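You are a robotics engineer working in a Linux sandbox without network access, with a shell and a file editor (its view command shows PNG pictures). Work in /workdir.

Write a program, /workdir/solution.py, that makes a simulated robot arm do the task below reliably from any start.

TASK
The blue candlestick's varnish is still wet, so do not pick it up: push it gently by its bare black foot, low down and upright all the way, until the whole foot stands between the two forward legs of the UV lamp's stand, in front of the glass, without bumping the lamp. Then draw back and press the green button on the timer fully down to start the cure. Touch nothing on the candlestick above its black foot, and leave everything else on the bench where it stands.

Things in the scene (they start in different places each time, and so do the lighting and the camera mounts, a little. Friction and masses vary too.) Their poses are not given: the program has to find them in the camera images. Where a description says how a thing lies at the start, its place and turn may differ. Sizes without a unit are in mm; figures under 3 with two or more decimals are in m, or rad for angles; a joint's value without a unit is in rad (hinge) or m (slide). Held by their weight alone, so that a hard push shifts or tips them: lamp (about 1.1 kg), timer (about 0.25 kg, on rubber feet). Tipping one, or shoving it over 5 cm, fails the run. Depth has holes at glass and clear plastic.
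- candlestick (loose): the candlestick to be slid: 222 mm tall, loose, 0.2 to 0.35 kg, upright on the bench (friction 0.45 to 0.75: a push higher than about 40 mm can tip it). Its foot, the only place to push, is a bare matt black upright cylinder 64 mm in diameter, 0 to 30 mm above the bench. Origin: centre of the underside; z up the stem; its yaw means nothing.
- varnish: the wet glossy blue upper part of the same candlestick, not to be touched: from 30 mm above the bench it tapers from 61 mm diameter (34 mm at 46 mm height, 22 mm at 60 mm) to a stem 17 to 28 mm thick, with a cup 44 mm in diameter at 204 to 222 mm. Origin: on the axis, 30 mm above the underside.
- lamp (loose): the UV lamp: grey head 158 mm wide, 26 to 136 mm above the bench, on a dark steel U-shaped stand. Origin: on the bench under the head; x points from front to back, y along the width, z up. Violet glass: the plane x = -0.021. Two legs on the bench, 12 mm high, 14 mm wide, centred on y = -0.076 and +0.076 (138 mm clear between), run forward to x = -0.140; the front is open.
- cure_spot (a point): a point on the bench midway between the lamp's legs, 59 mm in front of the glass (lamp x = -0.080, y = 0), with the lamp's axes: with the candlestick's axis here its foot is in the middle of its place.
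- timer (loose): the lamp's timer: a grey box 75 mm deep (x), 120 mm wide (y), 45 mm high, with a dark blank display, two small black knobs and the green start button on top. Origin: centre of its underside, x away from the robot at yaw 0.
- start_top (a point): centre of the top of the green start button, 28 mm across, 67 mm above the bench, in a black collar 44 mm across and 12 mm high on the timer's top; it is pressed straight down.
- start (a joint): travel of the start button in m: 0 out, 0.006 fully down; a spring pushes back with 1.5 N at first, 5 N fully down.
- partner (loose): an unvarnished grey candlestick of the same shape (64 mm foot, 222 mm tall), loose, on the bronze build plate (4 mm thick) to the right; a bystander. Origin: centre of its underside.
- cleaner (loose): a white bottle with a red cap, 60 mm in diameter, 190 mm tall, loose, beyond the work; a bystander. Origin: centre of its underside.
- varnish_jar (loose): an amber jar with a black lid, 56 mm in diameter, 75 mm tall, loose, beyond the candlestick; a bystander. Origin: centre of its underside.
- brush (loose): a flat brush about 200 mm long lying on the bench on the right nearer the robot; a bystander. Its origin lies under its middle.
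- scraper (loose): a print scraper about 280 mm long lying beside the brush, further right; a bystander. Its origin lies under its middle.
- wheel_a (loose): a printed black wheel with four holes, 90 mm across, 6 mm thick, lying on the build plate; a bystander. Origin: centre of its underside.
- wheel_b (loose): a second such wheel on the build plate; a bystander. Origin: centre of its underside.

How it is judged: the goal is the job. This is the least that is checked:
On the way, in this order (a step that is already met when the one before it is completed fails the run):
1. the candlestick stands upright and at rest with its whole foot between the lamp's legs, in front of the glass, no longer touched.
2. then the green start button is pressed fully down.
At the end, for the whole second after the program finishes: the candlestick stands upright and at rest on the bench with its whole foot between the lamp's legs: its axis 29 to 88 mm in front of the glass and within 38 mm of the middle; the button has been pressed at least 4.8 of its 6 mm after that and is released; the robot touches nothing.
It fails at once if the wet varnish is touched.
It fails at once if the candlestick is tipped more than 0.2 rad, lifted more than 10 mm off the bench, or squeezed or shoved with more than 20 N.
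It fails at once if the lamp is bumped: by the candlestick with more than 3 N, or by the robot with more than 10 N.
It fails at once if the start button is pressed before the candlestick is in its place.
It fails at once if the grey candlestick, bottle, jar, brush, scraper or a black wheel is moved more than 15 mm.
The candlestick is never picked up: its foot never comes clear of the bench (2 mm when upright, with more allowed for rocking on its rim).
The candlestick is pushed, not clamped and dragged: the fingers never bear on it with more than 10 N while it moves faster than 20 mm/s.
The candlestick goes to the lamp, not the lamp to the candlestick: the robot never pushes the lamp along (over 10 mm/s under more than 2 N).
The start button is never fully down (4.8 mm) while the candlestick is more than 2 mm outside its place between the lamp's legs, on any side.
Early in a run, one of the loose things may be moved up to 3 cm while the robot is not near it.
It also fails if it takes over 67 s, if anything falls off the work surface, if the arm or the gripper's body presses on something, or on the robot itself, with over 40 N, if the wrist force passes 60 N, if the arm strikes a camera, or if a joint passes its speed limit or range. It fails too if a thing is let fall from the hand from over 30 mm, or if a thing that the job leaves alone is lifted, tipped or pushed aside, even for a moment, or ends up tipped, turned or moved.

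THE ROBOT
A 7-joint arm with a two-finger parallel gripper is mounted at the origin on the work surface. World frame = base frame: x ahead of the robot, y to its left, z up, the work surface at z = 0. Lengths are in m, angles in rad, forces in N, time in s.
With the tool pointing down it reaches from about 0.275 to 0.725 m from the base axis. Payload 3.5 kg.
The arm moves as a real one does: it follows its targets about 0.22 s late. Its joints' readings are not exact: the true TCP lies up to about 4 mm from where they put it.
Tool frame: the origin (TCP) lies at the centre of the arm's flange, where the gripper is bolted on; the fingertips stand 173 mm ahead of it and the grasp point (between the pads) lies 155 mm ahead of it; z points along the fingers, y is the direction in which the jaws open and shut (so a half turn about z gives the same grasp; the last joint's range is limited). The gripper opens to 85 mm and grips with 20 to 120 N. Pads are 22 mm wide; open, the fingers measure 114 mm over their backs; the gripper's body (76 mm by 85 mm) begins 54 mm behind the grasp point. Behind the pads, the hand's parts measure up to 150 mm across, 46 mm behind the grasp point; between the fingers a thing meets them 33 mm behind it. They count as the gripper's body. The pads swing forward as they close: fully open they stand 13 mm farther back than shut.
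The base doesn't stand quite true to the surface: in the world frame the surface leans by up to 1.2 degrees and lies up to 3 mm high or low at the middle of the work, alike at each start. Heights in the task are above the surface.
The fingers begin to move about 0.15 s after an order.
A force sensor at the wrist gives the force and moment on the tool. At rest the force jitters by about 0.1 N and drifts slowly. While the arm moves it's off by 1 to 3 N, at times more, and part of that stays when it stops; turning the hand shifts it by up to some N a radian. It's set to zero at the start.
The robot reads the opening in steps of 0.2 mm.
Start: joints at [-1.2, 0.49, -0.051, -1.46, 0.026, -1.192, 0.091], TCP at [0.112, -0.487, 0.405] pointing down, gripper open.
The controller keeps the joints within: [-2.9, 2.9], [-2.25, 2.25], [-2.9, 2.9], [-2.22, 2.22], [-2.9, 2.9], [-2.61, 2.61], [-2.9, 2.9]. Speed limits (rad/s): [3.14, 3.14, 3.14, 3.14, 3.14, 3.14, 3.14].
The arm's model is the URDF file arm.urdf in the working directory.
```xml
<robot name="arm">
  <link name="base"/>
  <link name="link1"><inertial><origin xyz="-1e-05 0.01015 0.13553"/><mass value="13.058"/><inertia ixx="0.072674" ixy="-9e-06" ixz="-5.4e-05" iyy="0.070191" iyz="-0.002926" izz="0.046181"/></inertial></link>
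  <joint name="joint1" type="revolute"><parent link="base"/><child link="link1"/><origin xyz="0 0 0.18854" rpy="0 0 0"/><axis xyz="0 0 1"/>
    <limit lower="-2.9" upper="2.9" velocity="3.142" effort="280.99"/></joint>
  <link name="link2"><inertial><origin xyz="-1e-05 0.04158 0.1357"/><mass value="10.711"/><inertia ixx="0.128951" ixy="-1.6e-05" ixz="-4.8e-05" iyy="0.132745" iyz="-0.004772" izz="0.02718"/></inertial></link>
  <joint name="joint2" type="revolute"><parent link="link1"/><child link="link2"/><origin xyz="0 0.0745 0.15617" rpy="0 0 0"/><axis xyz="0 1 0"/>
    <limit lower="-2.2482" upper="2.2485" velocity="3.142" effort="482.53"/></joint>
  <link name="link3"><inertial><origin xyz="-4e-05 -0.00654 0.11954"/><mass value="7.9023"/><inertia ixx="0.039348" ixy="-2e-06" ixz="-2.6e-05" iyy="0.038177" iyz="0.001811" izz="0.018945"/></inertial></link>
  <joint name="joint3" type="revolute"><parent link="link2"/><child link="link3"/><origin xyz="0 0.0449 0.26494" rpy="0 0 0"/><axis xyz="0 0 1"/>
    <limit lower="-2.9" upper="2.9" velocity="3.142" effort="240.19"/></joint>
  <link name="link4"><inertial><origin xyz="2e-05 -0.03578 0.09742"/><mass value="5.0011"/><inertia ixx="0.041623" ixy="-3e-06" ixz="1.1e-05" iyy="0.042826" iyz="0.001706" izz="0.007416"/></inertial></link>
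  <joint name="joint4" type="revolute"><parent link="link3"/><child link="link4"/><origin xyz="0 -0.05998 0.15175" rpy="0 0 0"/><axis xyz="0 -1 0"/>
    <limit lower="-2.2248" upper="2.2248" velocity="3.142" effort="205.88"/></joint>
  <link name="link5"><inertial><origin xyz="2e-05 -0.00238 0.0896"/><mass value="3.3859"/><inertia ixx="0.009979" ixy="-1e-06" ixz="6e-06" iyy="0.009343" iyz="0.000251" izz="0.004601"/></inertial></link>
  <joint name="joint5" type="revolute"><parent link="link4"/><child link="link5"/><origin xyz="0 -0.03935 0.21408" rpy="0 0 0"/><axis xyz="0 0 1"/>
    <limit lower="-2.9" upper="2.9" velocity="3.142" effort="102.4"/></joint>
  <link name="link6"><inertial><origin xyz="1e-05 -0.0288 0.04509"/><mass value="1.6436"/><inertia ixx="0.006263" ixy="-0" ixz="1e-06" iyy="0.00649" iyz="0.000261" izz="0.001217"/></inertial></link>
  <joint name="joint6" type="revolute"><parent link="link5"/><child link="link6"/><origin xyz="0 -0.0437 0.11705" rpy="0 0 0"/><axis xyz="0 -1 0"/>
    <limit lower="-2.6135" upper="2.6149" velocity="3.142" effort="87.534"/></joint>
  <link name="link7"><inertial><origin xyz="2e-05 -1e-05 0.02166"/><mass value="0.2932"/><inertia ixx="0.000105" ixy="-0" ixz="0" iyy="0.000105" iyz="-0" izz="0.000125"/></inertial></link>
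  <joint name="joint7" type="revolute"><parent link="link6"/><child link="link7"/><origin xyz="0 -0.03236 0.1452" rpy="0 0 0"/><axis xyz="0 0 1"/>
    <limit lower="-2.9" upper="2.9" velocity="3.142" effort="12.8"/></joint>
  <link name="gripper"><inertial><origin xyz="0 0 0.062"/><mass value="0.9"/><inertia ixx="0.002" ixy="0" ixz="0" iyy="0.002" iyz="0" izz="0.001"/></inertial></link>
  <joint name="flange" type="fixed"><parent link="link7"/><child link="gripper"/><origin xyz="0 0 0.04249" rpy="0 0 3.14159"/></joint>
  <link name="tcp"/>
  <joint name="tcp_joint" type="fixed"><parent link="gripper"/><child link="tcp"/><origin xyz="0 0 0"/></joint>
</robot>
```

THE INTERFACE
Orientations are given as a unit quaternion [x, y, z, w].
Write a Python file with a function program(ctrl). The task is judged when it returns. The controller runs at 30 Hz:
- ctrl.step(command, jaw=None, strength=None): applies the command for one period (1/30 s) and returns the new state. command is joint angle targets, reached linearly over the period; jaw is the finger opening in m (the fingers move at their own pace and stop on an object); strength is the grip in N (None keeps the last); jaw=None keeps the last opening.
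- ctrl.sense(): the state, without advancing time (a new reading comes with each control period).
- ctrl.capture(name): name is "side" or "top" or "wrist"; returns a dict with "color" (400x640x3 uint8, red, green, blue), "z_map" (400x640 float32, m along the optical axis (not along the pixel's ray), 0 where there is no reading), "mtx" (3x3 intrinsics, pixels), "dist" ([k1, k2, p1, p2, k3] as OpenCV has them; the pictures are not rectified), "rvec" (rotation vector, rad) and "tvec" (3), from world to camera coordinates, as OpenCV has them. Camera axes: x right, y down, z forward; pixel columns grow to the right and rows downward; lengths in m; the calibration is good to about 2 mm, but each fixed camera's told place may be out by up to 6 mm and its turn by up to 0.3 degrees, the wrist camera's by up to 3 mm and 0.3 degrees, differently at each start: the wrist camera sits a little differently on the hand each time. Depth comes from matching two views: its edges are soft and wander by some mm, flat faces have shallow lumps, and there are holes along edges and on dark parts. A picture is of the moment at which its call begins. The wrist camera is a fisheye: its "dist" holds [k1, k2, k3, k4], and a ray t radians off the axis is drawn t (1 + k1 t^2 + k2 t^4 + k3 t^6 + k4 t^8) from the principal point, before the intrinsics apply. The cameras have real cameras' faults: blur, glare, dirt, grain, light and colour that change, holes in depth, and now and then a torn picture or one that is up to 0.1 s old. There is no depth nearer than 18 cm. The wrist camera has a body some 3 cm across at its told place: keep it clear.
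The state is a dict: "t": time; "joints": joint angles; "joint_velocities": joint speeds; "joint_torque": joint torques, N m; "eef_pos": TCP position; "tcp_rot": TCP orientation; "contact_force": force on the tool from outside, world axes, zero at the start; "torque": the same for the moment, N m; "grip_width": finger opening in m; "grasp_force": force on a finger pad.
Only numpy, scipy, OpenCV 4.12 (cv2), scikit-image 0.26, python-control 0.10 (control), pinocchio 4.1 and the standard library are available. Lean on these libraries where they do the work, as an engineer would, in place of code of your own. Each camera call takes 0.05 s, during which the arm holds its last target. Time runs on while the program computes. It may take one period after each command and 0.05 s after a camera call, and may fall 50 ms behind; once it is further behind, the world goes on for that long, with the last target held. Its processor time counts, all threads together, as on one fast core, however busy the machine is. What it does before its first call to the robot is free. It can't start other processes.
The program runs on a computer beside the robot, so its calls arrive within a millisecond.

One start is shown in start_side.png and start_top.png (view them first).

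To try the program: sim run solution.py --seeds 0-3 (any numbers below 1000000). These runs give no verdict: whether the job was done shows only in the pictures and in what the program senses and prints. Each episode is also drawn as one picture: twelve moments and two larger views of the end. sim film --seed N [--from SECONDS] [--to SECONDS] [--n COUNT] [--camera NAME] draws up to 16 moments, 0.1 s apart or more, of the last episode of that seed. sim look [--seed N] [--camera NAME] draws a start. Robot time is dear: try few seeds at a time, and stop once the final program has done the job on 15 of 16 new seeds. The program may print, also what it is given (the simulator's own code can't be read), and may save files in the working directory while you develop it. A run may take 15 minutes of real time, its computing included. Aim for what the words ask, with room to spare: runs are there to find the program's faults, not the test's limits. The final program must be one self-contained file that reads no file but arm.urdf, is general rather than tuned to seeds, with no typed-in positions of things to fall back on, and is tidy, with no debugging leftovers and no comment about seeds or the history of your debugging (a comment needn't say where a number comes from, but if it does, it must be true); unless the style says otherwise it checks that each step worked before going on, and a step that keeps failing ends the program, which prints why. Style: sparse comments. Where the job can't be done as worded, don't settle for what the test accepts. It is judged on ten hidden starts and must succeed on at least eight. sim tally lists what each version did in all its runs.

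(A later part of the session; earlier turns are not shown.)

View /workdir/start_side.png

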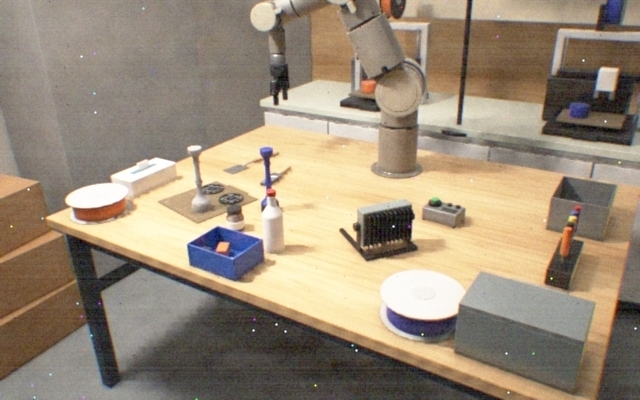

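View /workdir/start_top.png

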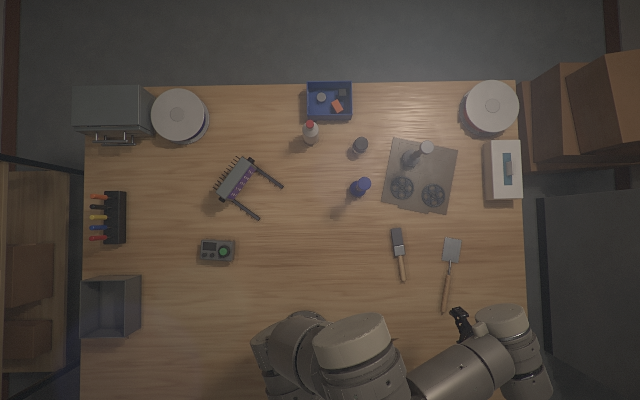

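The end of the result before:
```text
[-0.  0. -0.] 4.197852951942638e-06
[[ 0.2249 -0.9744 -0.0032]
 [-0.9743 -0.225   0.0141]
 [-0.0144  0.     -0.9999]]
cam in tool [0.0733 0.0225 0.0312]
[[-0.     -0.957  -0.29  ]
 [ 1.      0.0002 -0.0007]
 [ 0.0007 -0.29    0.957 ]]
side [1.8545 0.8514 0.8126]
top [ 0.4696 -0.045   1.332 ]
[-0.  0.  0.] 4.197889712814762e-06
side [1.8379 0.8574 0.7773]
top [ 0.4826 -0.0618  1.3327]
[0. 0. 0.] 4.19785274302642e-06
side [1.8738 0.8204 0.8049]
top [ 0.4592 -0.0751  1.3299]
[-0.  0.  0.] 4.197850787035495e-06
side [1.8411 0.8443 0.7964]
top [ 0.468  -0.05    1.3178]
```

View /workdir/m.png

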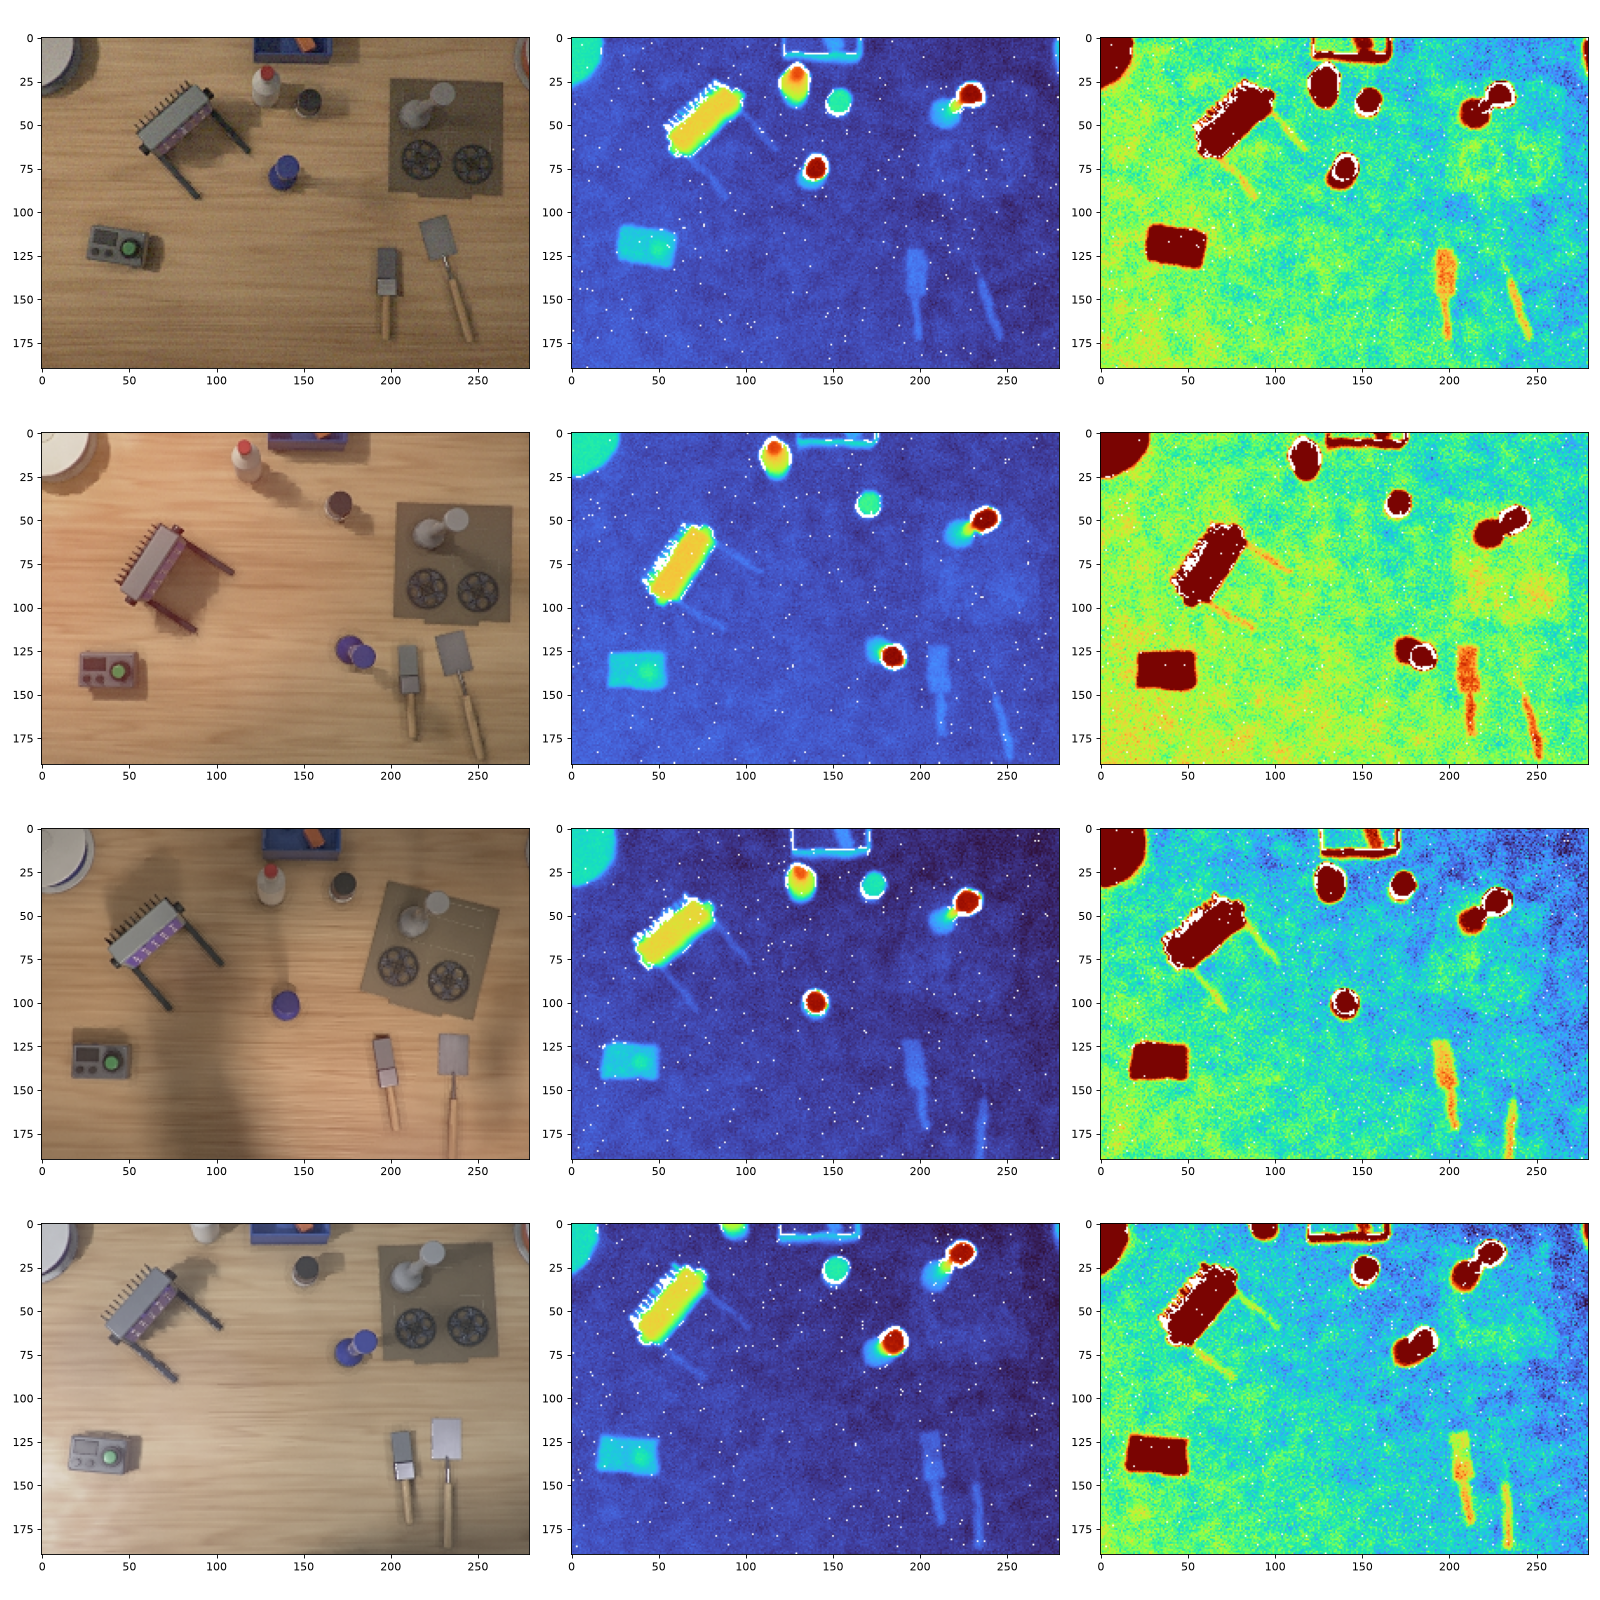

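```bash
cd /workdir; for s in $(seq 7 36); do sim look --seed $s --camera top; done > looks.txt; python3 -c "
import cv2,numpy as np
f=[l.split()[1] for l in open('looks.txt')]
im=[]
for s,x in enumerate(f,7):
    i=cv2.imread(x)[105:305,175:485].copy(); cv2.putText(i,str(s),(5,190),0,.6,(255,255,255),2); im.append(i)
cv2.imwrite('m.png',np.vstack([np.hstack(im[i:i+5]) for i in range(0,30,5)]))"
```

View /workdir/m.png

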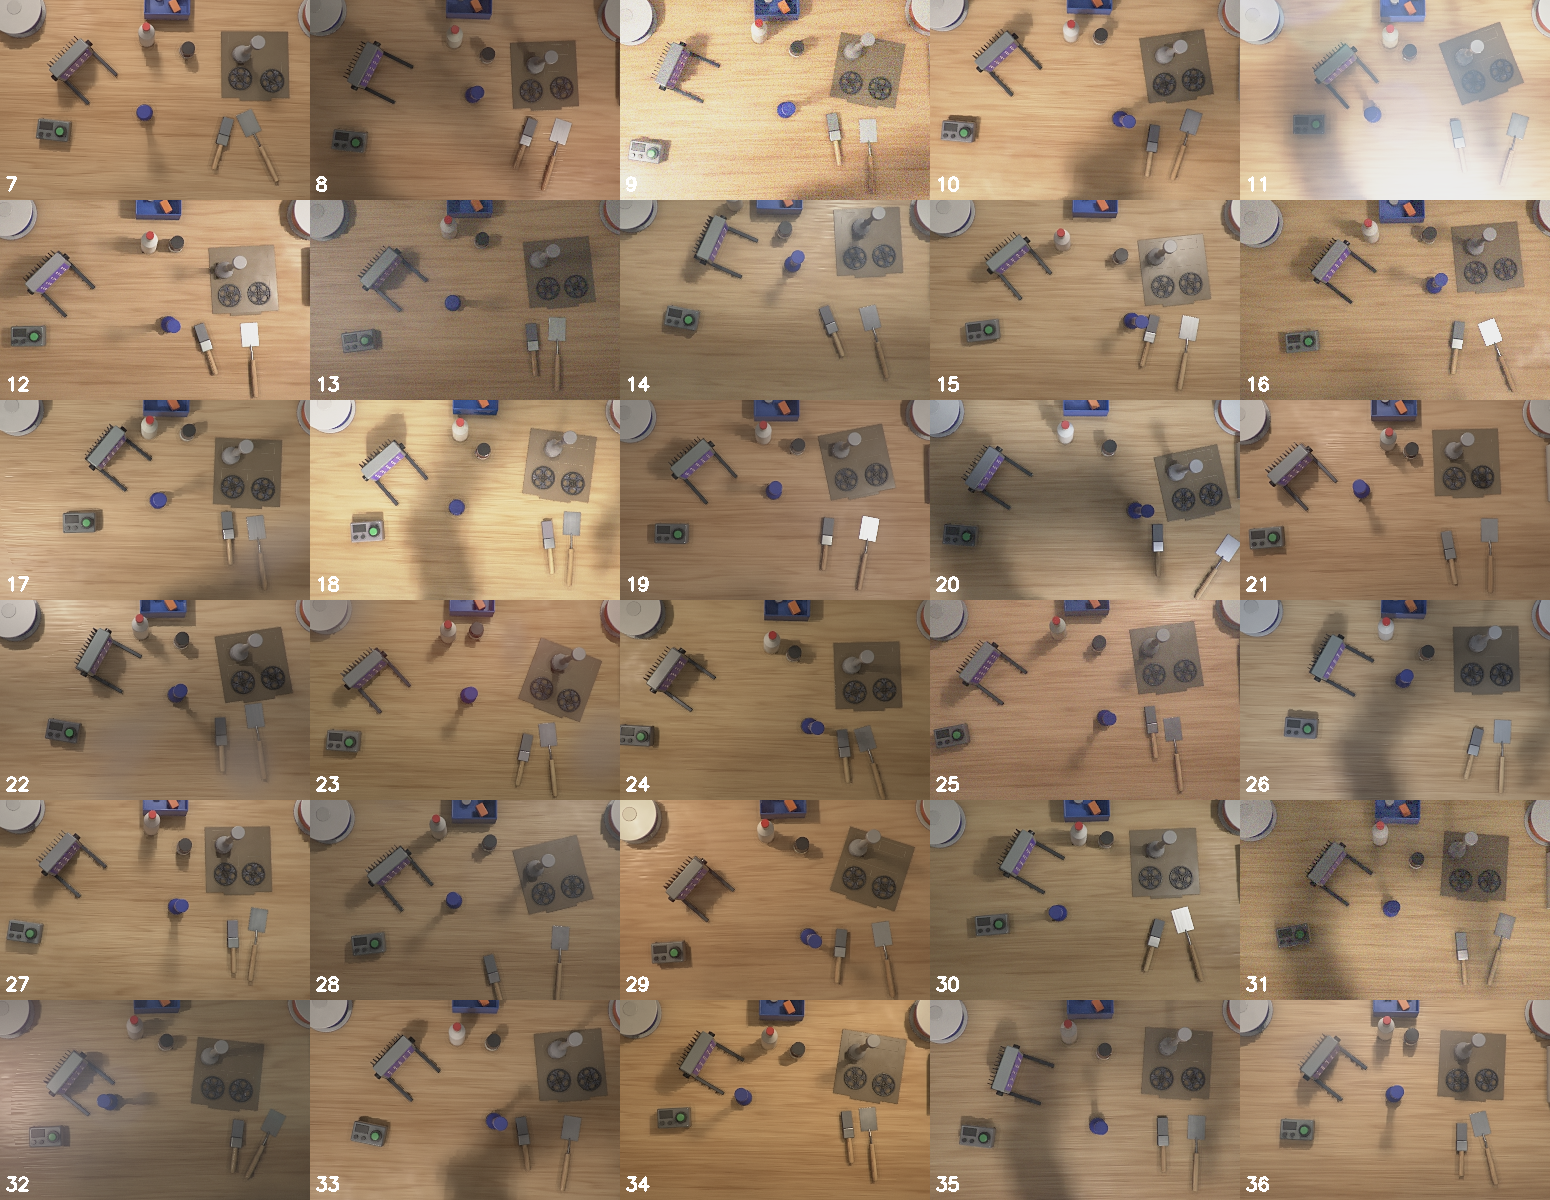

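```bash
cd /workdir; cat > kin.py <<'E'
import numpy as np, pinocchio as pin
M=pin.buildModelFromUrdf('arm.urdf');D=M.createData();F=M.getFrameId('tcp')
LIM=np.array([2.9,2.25,2.9,2.22,2.9,2.61,2.9])
def fk(q):
    pin.framesForwardKinematics(M,D,q);T=D.oMf[F];return T.translation.copy(),T.rotation.copy()
def rot(psi,th,s=1):
    d=np.array([np.cos(psi),np.sin(psi),0]);u=np.array([0,0,1.])
    z=d*np.sin(th)-u*np.cos(th);x=-s*(d*np.cos(th)+u*np.sin(th))
    return np.c_[x,np.cross(z,x),z]
def ik(p,R,q,n=200):
    q=q.copy()
    for i in range(n):
        pp,RR=fk(q);e=np.r_[p-pp,pin.log3(R@RR.T)]
        J=pin.computeFrameJacobian(M,D,q,F,pin.LOCAL_WORLD_ALIGNED)
        Ji=J.T@np.linalg.inv(J@J.T+1e-4*np.eye(6))
        g=-0.1*(q/LIM)**7;g[2]-=0.02*q[2]
        dq=Ji@e+(np.eye(7)-Ji@J)@g
        q=np.clip(q+dq*min(1,.2/np.abs(dq).max()),-LIM+.05,LIM-.05)
    return q,np.linalg.norm(e)
E
cat > a2.py <<'E'
from kin import *
np.set_printoptions(precision=2,suppress=True,linewidth=150)
q0=np.array([-1.2,0.49,-0.051,-1.46,0.026,-1.192,0.091])
for c,hs in (((.36,-.22),(0,20,40,60,90)),((.36,-.05),(0,30,60,90)),((.42,.05),(0,20,40,60)),((.5,.2),(20,40,60)),((.58,-.2),(60,90,120))):
  for h in hs:
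    psi=np.radians(h);R=rot(psi,np.radians(27))
    tip=np.r_[np.array(c)-.036*np.array([np.cos(psi),np.sin(psi)]),.012]
    q,e=ik(tip-.17*R[:,2],R,q0);fk(q)
    print(c,h,q,round(e,4),D.oMi[6].translation,D.oMi[4].translation)
E
python3 a2.py; python3 - <<'E'
import pickle,numpy as np,cv2
for s in (2,3,4,5):
    c=pickle.load(open(f'/workdir/d/s{s}.pkl','rb'))['top'][0];Rc=cv2.Rodrigues(c['rvec'])[0];pc=-Rc.T@c['tvec'];K=c['mtx']
    for u,v in {2:[(328,188),(280,175),(238,228)],3:[(366,235),(280,195)],4:[(330,210),(268,190)],5:[(366,183),(270,172)]}[s]:
        r=Rc.T@[(u-K[0,2])/K[0,0],(v-K[1,2])/K[1,1],1];print(s,(pc-r*pc[2]/r[2]).round(3))
E
```

```text
(0.36, -0.22) 0 [-0.6   0.9  -0.55 -2.07  1.69 -0.79  0.66] 0.0 [ 0.18 -0.25  0.34] [ 0.29 -0.12  0.63]
(0.36, -0.22) 20 [-0.71  0.87 -0.41 -1.91  1.32 -0.8   0.67] 0.0 [ 0.2  -0.31  0.34] [ 0.27 -0.15  0.63]
(0.36, -0.22) 40 [-0.77  0.88 -0.28 -1.76  0.99 -0.86  0.69] 0.0 [ 0.24 -0.35  0.34] [ 0.26 -0.17  0.62]
(0.36, -0.22) 60 [-0.79  0.9  -0.17 -1.61  0.71 -0.96  0.68] 0.0 [ 0.29 -0.39  0.34] [ 0.27 -0.19  0.61]
(0.36, -0.22) 90 [-0.75  0.96 -0.04 -1.41  0.4  -1.15  0.56] 0.0 [ 0.39 -0.4   0.34] [ 0.29 -0.19  0.58]
(0.36, -0.05) 0 [ 0.18  1.25 -1.   -2.17  2.16 -1.23  0.82] 0.1821 [ 0.23 -0.09  0.34] [0.36 0.15 0.52]
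(0.36, -0.05) 30 [-0.26  0.97 -0.64 -2.14  1.69 -0.95  0.39] 0.0 [ 0.21 -0.17  0.34] [ 0.33 -0.01  0.61]
(0.36, -0.05) 60 [-0.35  0.9  -0.42 -1.9   1.16 -0.89  0.46] 0.0 [ 0.29 -0.23  0.34] [ 0.31 -0.05  0.62]
(0.36, -0.05) 90 [-0.36  0.89 -0.23 -1.71  0.73 -0.97  0.49] 0.0 [ 0.39 -0.23  0.34] [ 0.32 -0.05  0.62]
(0.42, 0.05) 0 [ 0.21  0.51  0.21 -2.17  0.7   0.42  2.79] 0.3922 [0.33 0.11 0.39] [0.2 0.1 0.7]
(0.42, 0.05) 20 [ 0.31  1.   -0.74 -2.16  2.01 -0.85  0.82] 0.0 [ 0.26 -0.03  0.34] [0.29 0.17 0.61]
(0.42, 0.05) 40 [ 0.05  0.89 -0.53 -2.05  1.65 -0.78  0.66] 0.0 [ 0.3  -0.09  0.34] [0.3  0.08 0.63]
(0.42, 0.05) 60 [-0.06  0.87 -0.39 -1.9   1.28 -0.79  0.68] 0.0 [ 0.35 -0.12  0.34] [0.31 0.05 0.63]
(0.5, 0.2) 20 [ 0.28  0.66  0.18 -2.07  1.18  0.15  1.98] 0.0001 [0.33 0.15 0.34] [0.24 0.13 0.67]
(0.5, 0.2) 40 [ 0.39  0.82 -0.3  -1.87  1.52 -0.43  1.26] 0.0 [0.38 0.08 0.34] [0.25 0.17 0.64]
(0.5, 0.2) 60 [ 0.26  0.84 -0.23 -1.76  1.2  -0.59  1.18] 0.0 [0.42 0.05 0.34] [0.27 0.14 0.63]
(0.58, -0.2) 60 [-0.59  1.03  0.02 -1.16  0.53 -1.05  1.22] 0.0 [ 0.5  -0.35  0.34] [ 0.33 -0.15  0.56]
(0.58, -0.2) 90 [-0.56  1.24  0.11 -0.68  0.31 -1.47  0.99] 0.0 [ 0.6  -0.37  0.34] [ 0.37 -0.16  0.47]
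(0.58, -0.2) 120 [-0.7   1.35  1.19 -0.45 -0.79 -1.94  0.84] 0.0001 [ 0.69 -0.34  0.34] [ 0.38 -0.19  0.38]
2 [ 0.592 -0.094  0.   ]
2 [0.639 0.094 0.   ]
2 [0.431 0.251 0.   ]
3 [ 0.389 -0.219  0.   ]
3 [0.536 0.118 0.   ]
4 [ 0.505 -0.083  0.   ]
4 [0.581 0.16  0.   ]
5 [ 0.591 -0.239  0.   ]
5 [0.64 0.13 0.  ]
```

```bash
cd /workdir; cat kin.py > grab2.py; cat >> grab2.py <<'E'
import pickle,time,cv2
def cloud(c):
    Rc=cv2.Rodrigues(c['rvec'])[0];pc=-Rc.T@c['tvec'];v,u=np.mgrid[:400,:640];K=c['mtx']
    return np.dstack([(u-K[0,2])/K[0,0],(v-K[1,2])/K[1,1],np.ones_like(u)])*c['z_map'][...,None]@Rc+pc
def program(ctrl):
    log=[];S=[]
    q=ctrl.sense()['joints'].copy()
    def cap(n,tag):
        s=ctrl.sense();c=ctrl.capture(n);log.append((tag,n,s,c));return c
    def mv(q1,T,jaw=None):
        nonlocal q
        for a in np.linspace(0,1,int(T*30))[1:]:
            x=q+(q1-q)*(a**3*(10-15*a+6*a*a));s=ctrl.step(x,jaw);S.append((x,s))
        q=q1
        for _ in range(15):s=ctrl.step(q);S.append((q,s))
    for _ in range(3):c=cap('top','start')
    P=cloud(c);col=c['color'].astype(int)
    m=(P[...,2]>.195)&(P[...,2]<.25)&(P[...,0]>.28)&(P[...,0]<.7)&(abs(P[...,1])<.4)&(col[...,2]-col[...,0]>15)
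    cs=np.median(P[m],0);print(cs)
    psi=np.arctan2(.13-cs[1],.57-cs[0]);
    if cs[0]<.42: psi=np.radians(25)
    d=np.array([np.cos(psi),np.sin(psi),0])
    def pose(tip,R):return ik(tip-.17*R[:,2],R,q,60)[0]
    mv(pose(np.array([.47,-.1,.31]),rot(1.2,0.15)),2.5,.04)
    for n in('wrist','wrist','top','side'):cap(n,'a')
    mv(pose(np.array([.5,.12,.31]),rot(1.2,0.15)),1.5)
    for n in('wrist','wrist','top','side'):cap(n,'b')
    R=rot(psi,np.radians(27))
    mv(pose(cs*[1,1,0]-.06*d+[0,0,.29],R),2)
    for n in('wrist','wrist','top','side'):cap(n,'c')
    mv(pose(cs*[1,1,0]-.075*d+[0,0,.14],R),1.5)
    for n in('wrist','wrist','top','side'):cap(n,'d')
    mv(pose(cs*[1,1,0]-.065*d+[0,0,.05],R),1.5)
    for n in('wrist','wrist','top','side'):cap(n,'e')
    k=int(time.time()*1000);print(k)
    pickle.dump((log,S),open(f'd/w_{k}.pkl','wb'))
E
sim run grab2.py --seeds 11,15
```

```text
seed 11: ran (13.78 s)
  peaks (forces smoothed over 0.04 s; joint_speed as a share of its limit): {'wrist_N': 0.81, 'joint_speed': 0.38}
  printed:
    [0.46335234 0.00187184 0.22235958]
    1799220076084
seed 15: ran (13.78 s)
  peaks (forces smoothed over 0.04 s; joint_speed as a share of its limit): {'wrist_N': 0.99, 'joint_speed': 0.38}
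  printed:
    [ 0.43635218 -0.25496989  0.22151346]
    1799220076133
seed 11 drawn, picture: /workdir/pics/film_6_11.png
seed 15 drawn, picture: /workdir/pics/film_6_15.png
2 run
```

```bash
cd /workdir; mv d/w_1799220076084.pkl d/w11.pkl; mv d/w_1799220076133.pkl d/w15.pkl
cat > a3.py <<'E'
import pickle,numpy as np,cv2,sys
import matplotlib; matplotlib.use('Agg'); import matplotlib.pyplot as plt
def cloud(c,fish):
    Rc=cv2.Rodrigues(c['rvec'])[0];pc=-Rc.T@c['tvec'];v,u=np.mgrid[:400,:640];K=c['mtx']
    x,y=(u-K[0,2])/K[0,0],(v-K[1,2])/K[1,1]
    if fish:
        t=np.linspace(0,1.5,500);k=c['dist'];td=t*(1+k[0]*t**2+k[1]*t**4+k[2]*t**6+k[3]*t**8)
        r=np.hypot(x,y)+1e-9;s=np.tan(np.interp(r,td,t))/r;x=x*s;y=y*s
    return np.dstack([x,y,np.ones_like(u)])*c['z_map'][...,None]@Rc+pc
if __name__=='__main__':
  log,S=pickle.load(open(sys.argv[1],'rb'))
  fig,ax=plt.subplots(5,3,figsize=(21,21))
  for i,t in enumerate('abcde'):
    c=[l[3] for l in log if l[0]==t and l[1]=='wrist'][1]
    P=cloud(c,1);z=np.where(c['z_map']>0,P[...,2],np.nan)
    ax[i,0].imshow(c['color']);ax[i,1].imshow(z,vmin=-.015,vmax=.03,cmap='turbo')
    ax[i,2].imshow([l[3] for l in log if l[0]==t and l[1]==('top' if i<4 else 'side')][0]['color'])
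  plt.tight_layout();plt.savefig('m.png',dpi=85)
E
python3 a3.py d/w15.pkl
```

View /workdir/m.png

View /workdir/pics/film_6_15.png

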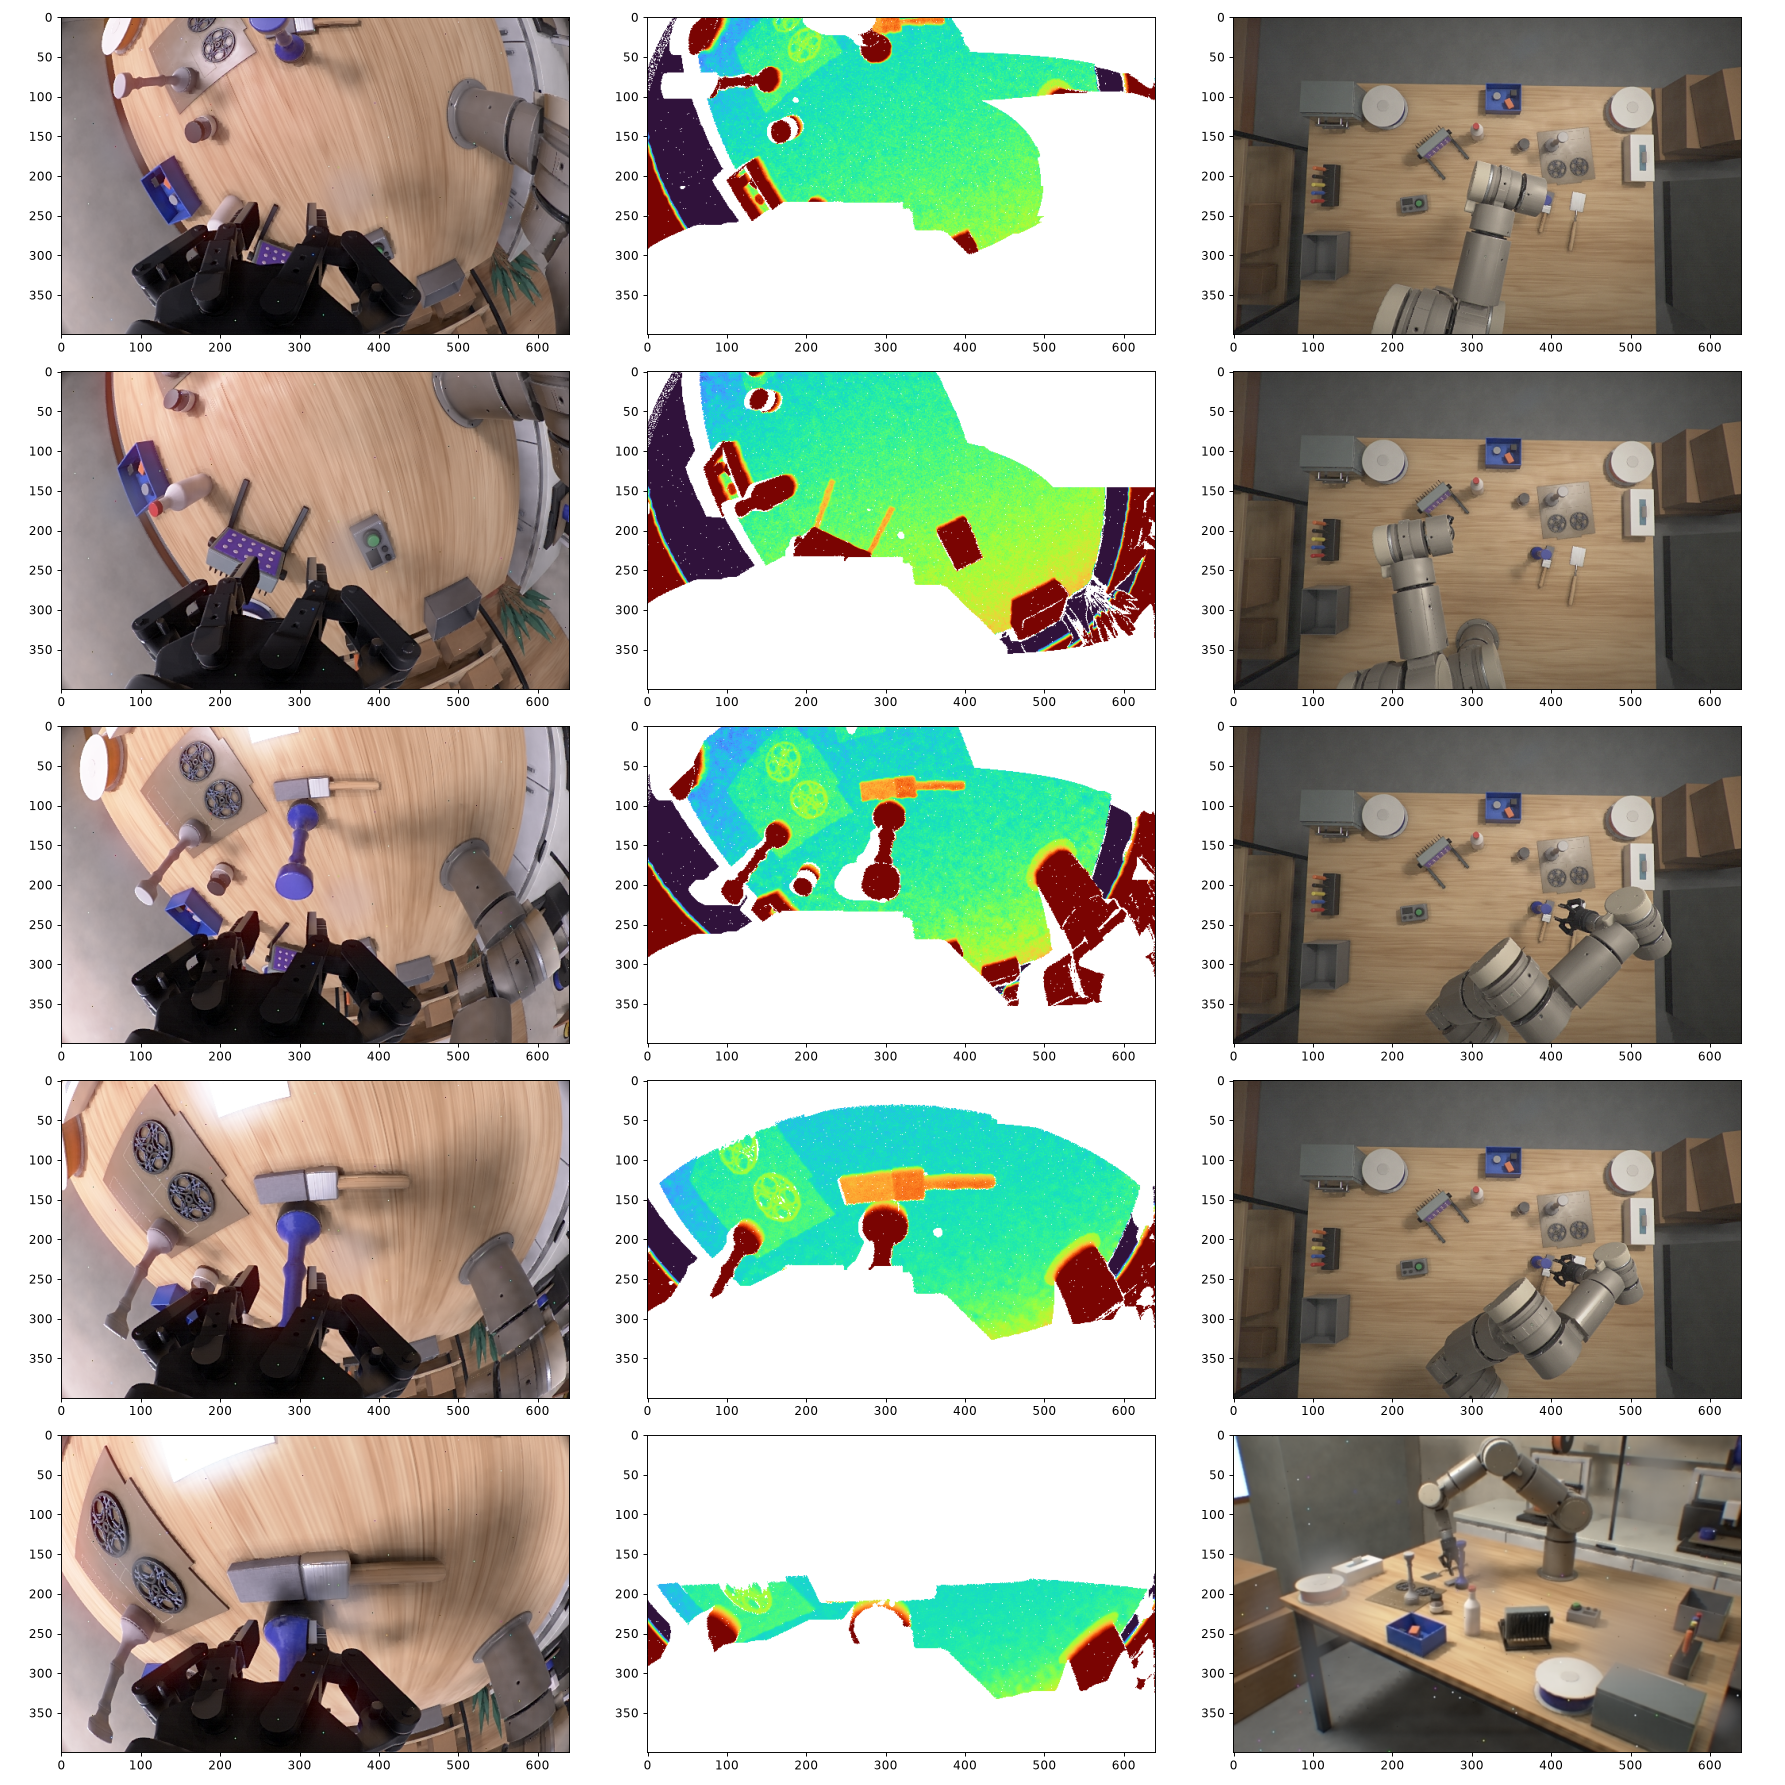

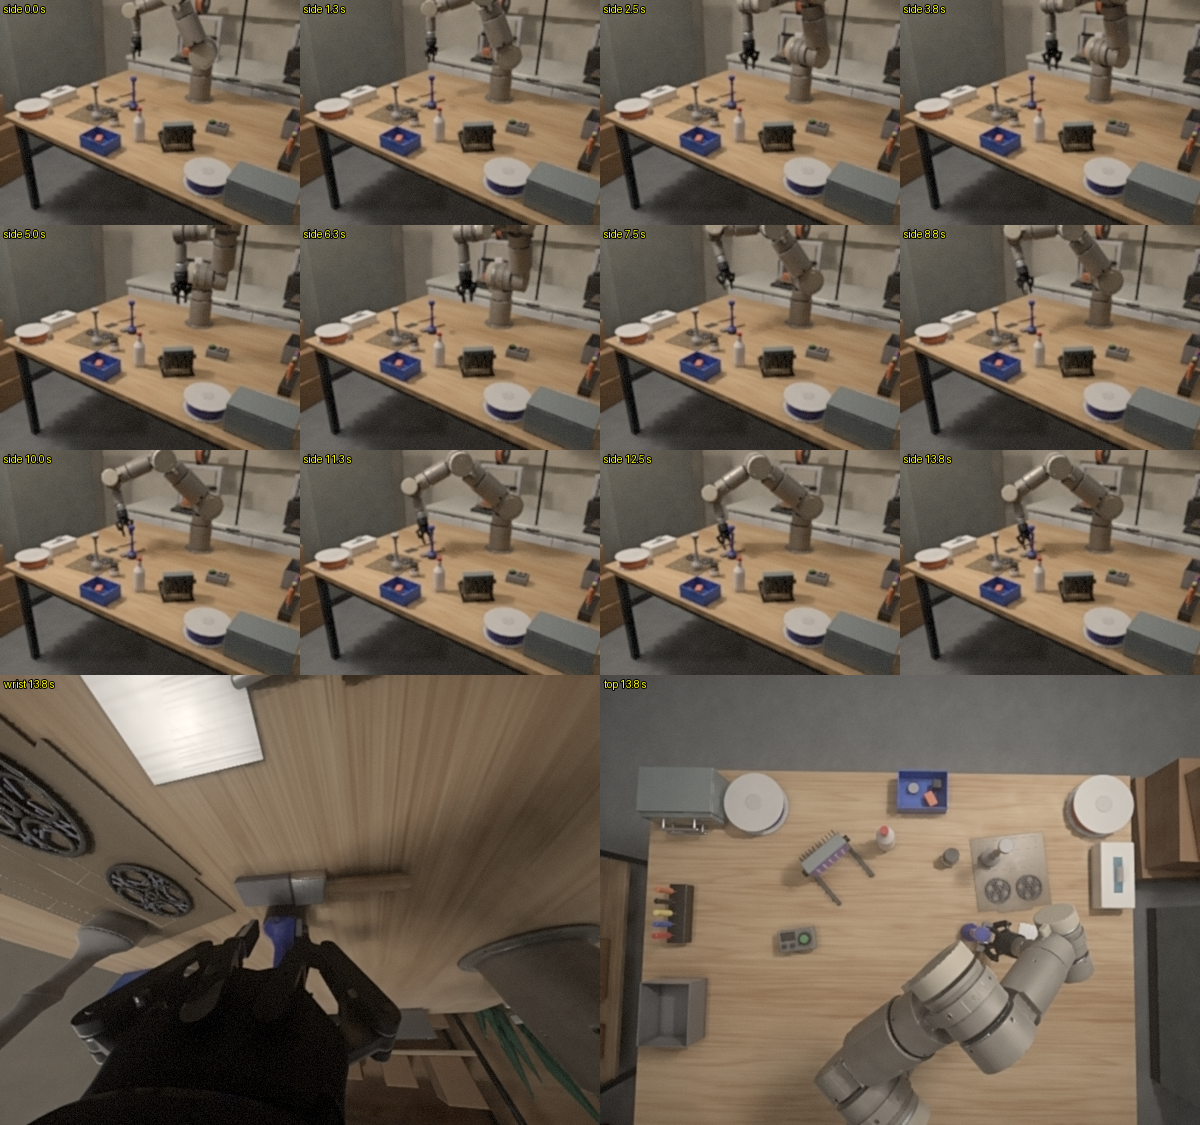

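```bash
cd /workdir; cat > a4.py <<'E'
from a3 import *
from kin import *
np.set_printoptions(precision=4,suppress=True,linewidth=150)
def plane(P):
    Q=P[(P[:,0]>.25)&(P[:,0]<.75)&(abs(P[:,1])<.45)&(abs(P[:,2])<.03)]
    A=np.c_[Q[:,0]-.5,Q[:,1],np.ones(len(Q))];k=np.ones(len(Q),bool)
    for tol in(.01,.005,.003,.002,.002):
        w=np.linalg.lstsq(A[k],Q[k,2],rcond=None)[0];r=Q[:,2]-A@w;k=abs(r)<tol
    return w,np.median(abs(r))
fig,ax=plt.subplots(4,3,figsize=(21,21))
for j,f in enumerate(('d/w11.pkl','d/w15.pkl')):
    log,S=pickle.load(open(f,'rb'))
    for tag,n,s,c in log:
        if n=='side':continue
        P=cloud(c,n=='wrist')[c['z_map']>0];col=c['color'][c['z_map']>0].astype(int);w,r=plane(P)
        h=P[:,2]-w[0]*(P[:,0]-.5)-w[1]*P[:,1]-w[2]
        c0=np.array([[.463,.002],[.436,-.255]][j]);near=np.linalg.norm(P[:,:2]-c0,axis=1)<.05
        m=near&(h>.21)&(h<.235)
        print(tag,n,round(s['t'],2),w,round(r,4),m.sum(),P[m].mean(0) if m.sum() else '',h[m].mean() if m.sum() else '')
        if n=='wrist' and tag=='c':
            cc=P[m].mean(0)[:2]; nn=np.array([-w[0],-w[1]])
            xy=P[:,:2]-h[:,None]*nn;cc=cc-.222*nn
            ax[2*j,0].cla();ax[2*j,0].plot(np.linalg.norm(xy[near]-cc,axis=1),h[near],'.',ms=2)
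        if n=='wrist' and tag=='b':
            m=(P[:,0]>.3)&(P[:,0]<.75)&(P[:,1]>-.05)&(P[:,1]<.4)
            ax[2*j,1].scatter(P[m,0],P[m,1],c=h[m],s=3,vmin=0,vmax=.14,cmap='turbo');ax[2*j,1].axis('equal')
        if n=='top' and tag=='start':
            m=(P[:,0]>.3)&(P[:,0]<.75)&(P[:,1]>-.05)&(P[:,1]<.4)
            ax[2*j,2].scatter(P[m,0],P[m,1],c=h[m],s=8,vmin=0,vmax=.14,cmap='turbo');ax[2*j,2].axis('equal')
    t=[s['t'] for _,s in S]
    ax[2*j+1,0].plot(t,[s['eef_pos']-fk(q)[0] for q,s in S]);ax[2*j+1,0].set_ylim(-.01,.01);ax[2*j+1,0].grid()
    ax[2*j+1,1].plot(t,[s['contact_force'] for q,s in S])
    ax[2*j+1,2].plot(t,[s['joints']-q for q,s in S]);ax[2*j+1,2].set_ylim(-.015,.015)
    print(S[-1][1]['grip_width'])
plt.tight_layout();plt.savefig('m.png',dpi=80)
E
python3 a4.py
```

View /workdir/m.png

```text
start top 0.0 [-0.0094  0.0074  0.0018] 0.0024 83 [0.4649 0.0024 0.2219] 0.2197189727692116
start top 0.05 [-0.0094  0.0076  0.0017] 0.0024 99 [0.4639 0.0033 0.2224] 0.22034722445930766
start top 0.1 [-0.01    0.0077  0.0017] 0.0024 95 [0.4648 0.0009 0.2222] 0.22011302692797852
a wrist 3.12 [-0.0073  0.0092 -0.0016] 0.0009 17 [ 0.4613 -0.0268  0.211 ] 0.21257825065942867
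a wrist 3.17 [-0.0072  0.0091 -0.0017] 0.0009 19 [ 0.4609 -0.0264  0.2115] 0.21315414558424647
a top 3.22 [-0.0099  0.0079  0.0017] 0.0025 1 [0.4863 0.0386 0.216 ] 0.21385651533812275
b wrist 5.28 [-0.0073  0.012  -0.0019] 0.0008 769 [ 0.4818 -0.0015  0.22  ] 0.221737194176589
b wrist 5.33 [-0.0072  0.0119 -0.0019] 0.0008 757 [ 0.4821 -0.0014  0.22  ] 0.2217886835491567
b top 5.38 [-0.0108  0.0068  0.0015] 0.0025 93 [ 0.4689 -0.0201  0.2218] 0.22013732881285905
c wrist 7.95 [-0.0069  0.0089 -0.0008] 0.0008 1301 [ 0.4742 -0.0167  0.2197] 0.22049124632267791
c wrist 8.0 [-0.0068  0.0091 -0.0008] 0.0008 1298 [ 0.4739 -0.0167  0.2196] 0.22040480050375907
c top 8.05 [-0.011   0.007   0.0017] 0.0025 85 [ 0.4702 -0.0191  0.2228] 0.22090015911717983
d wrist 10.12 [-0.0077  0.0107 -0.0008] 0.0005 0  
d wrist 10.17 [-0.0077  0.0107 -0.0008] 0.0005 0  
d top 10.22 [-0.0092  0.008   0.0019] 0.0025 91 [ 0.469  -0.0176  0.2205] 0.21843204133233735
e wrist 12.28 [-0.0082  0.0116 -0.0006] 0.0004 0  
e wrist 12.33 [-0.0083  0.0115 -0.0007] 0.0004 0  
e top 12.38 [-0.0107  0.0068  0.0019] 0.0025 89 [ 0.4703 -0.0203  0.2215] 0.21936765352308768
0.040001
start top 0.0 [-0.0088  0.0114  0.0055] 0.0024 100 [ 0.4347 -0.2541  0.2219] 0.21874273555149934
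start top 0.05 [-0.0099  0.0112  0.0054] 0.0024 92 [ 0.436  -0.2547  0.2217] 0.21851019323083384
start top 0.1 [-0.0097  0.0109  0.0055] 0.0024 102 [ 0.4359 -0.2553  0.2217] 0.21835920505960796
a wrist 3.12 [-0.0001  0.0103  0.0028] 0.0008 0  
a wrist 3.17 [-0.0001  0.0103  0.0028] 0.0008 0  
a top 3.22 [-0.0098  0.0107  0.0058] 0.0025 31 [ 0.4217 -0.2867  0.2229] 0.21941365664051823
b wrist 5.28 [-0.      0.0135  0.002 ] 0.0007 0  
b wrist 5.33 [-0.0002  0.0134  0.0021] 0.0007 0  
b top 5.38 [-0.0097  0.0102  0.0054] 0.0024 101 [ 0.4229 -0.2768  0.2218] 0.21849909521151525
c wrist 7.95 [0.0019 0.0094 0.0031] 0.0011 1389 [ 0.4258 -0.2858  0.2206] 0.22033397044638303
c wrist 8.0 [0.0024 0.0093 0.0032] 0.0011 1374 [ 0.4257 -0.2859  0.2206] 0.22029843889795017
c top 8.05 [-0.01    0.0109  0.0055] 0.0024 102 [ 0.4238 -0.2759  0.2222] 0.21895988714453998
d wrist 10.12 [0.0059 0.0107 0.0037] 0.001 0  
d wrist 10.17 [0.0059 0.011  0.0038] 0.0011 0  
d top 10.22 [-0.0106  0.0101  0.0056] 0.0024 91 [ 0.4241 -0.2772  0.2223] 0.21869941373095375
e wrist 12.28 [0.0107 0.0124 0.005 ] 0.0008 0  
e wrist 12.33 [0.0106 0.0124 0.005 ] 0.0008 0  
e top 12.38 [-0.0091  0.0104  0.0057] 0.0023 103 [ 0.4239 -0.2782  0.2212] 0.21760516341332314
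0.040001
```

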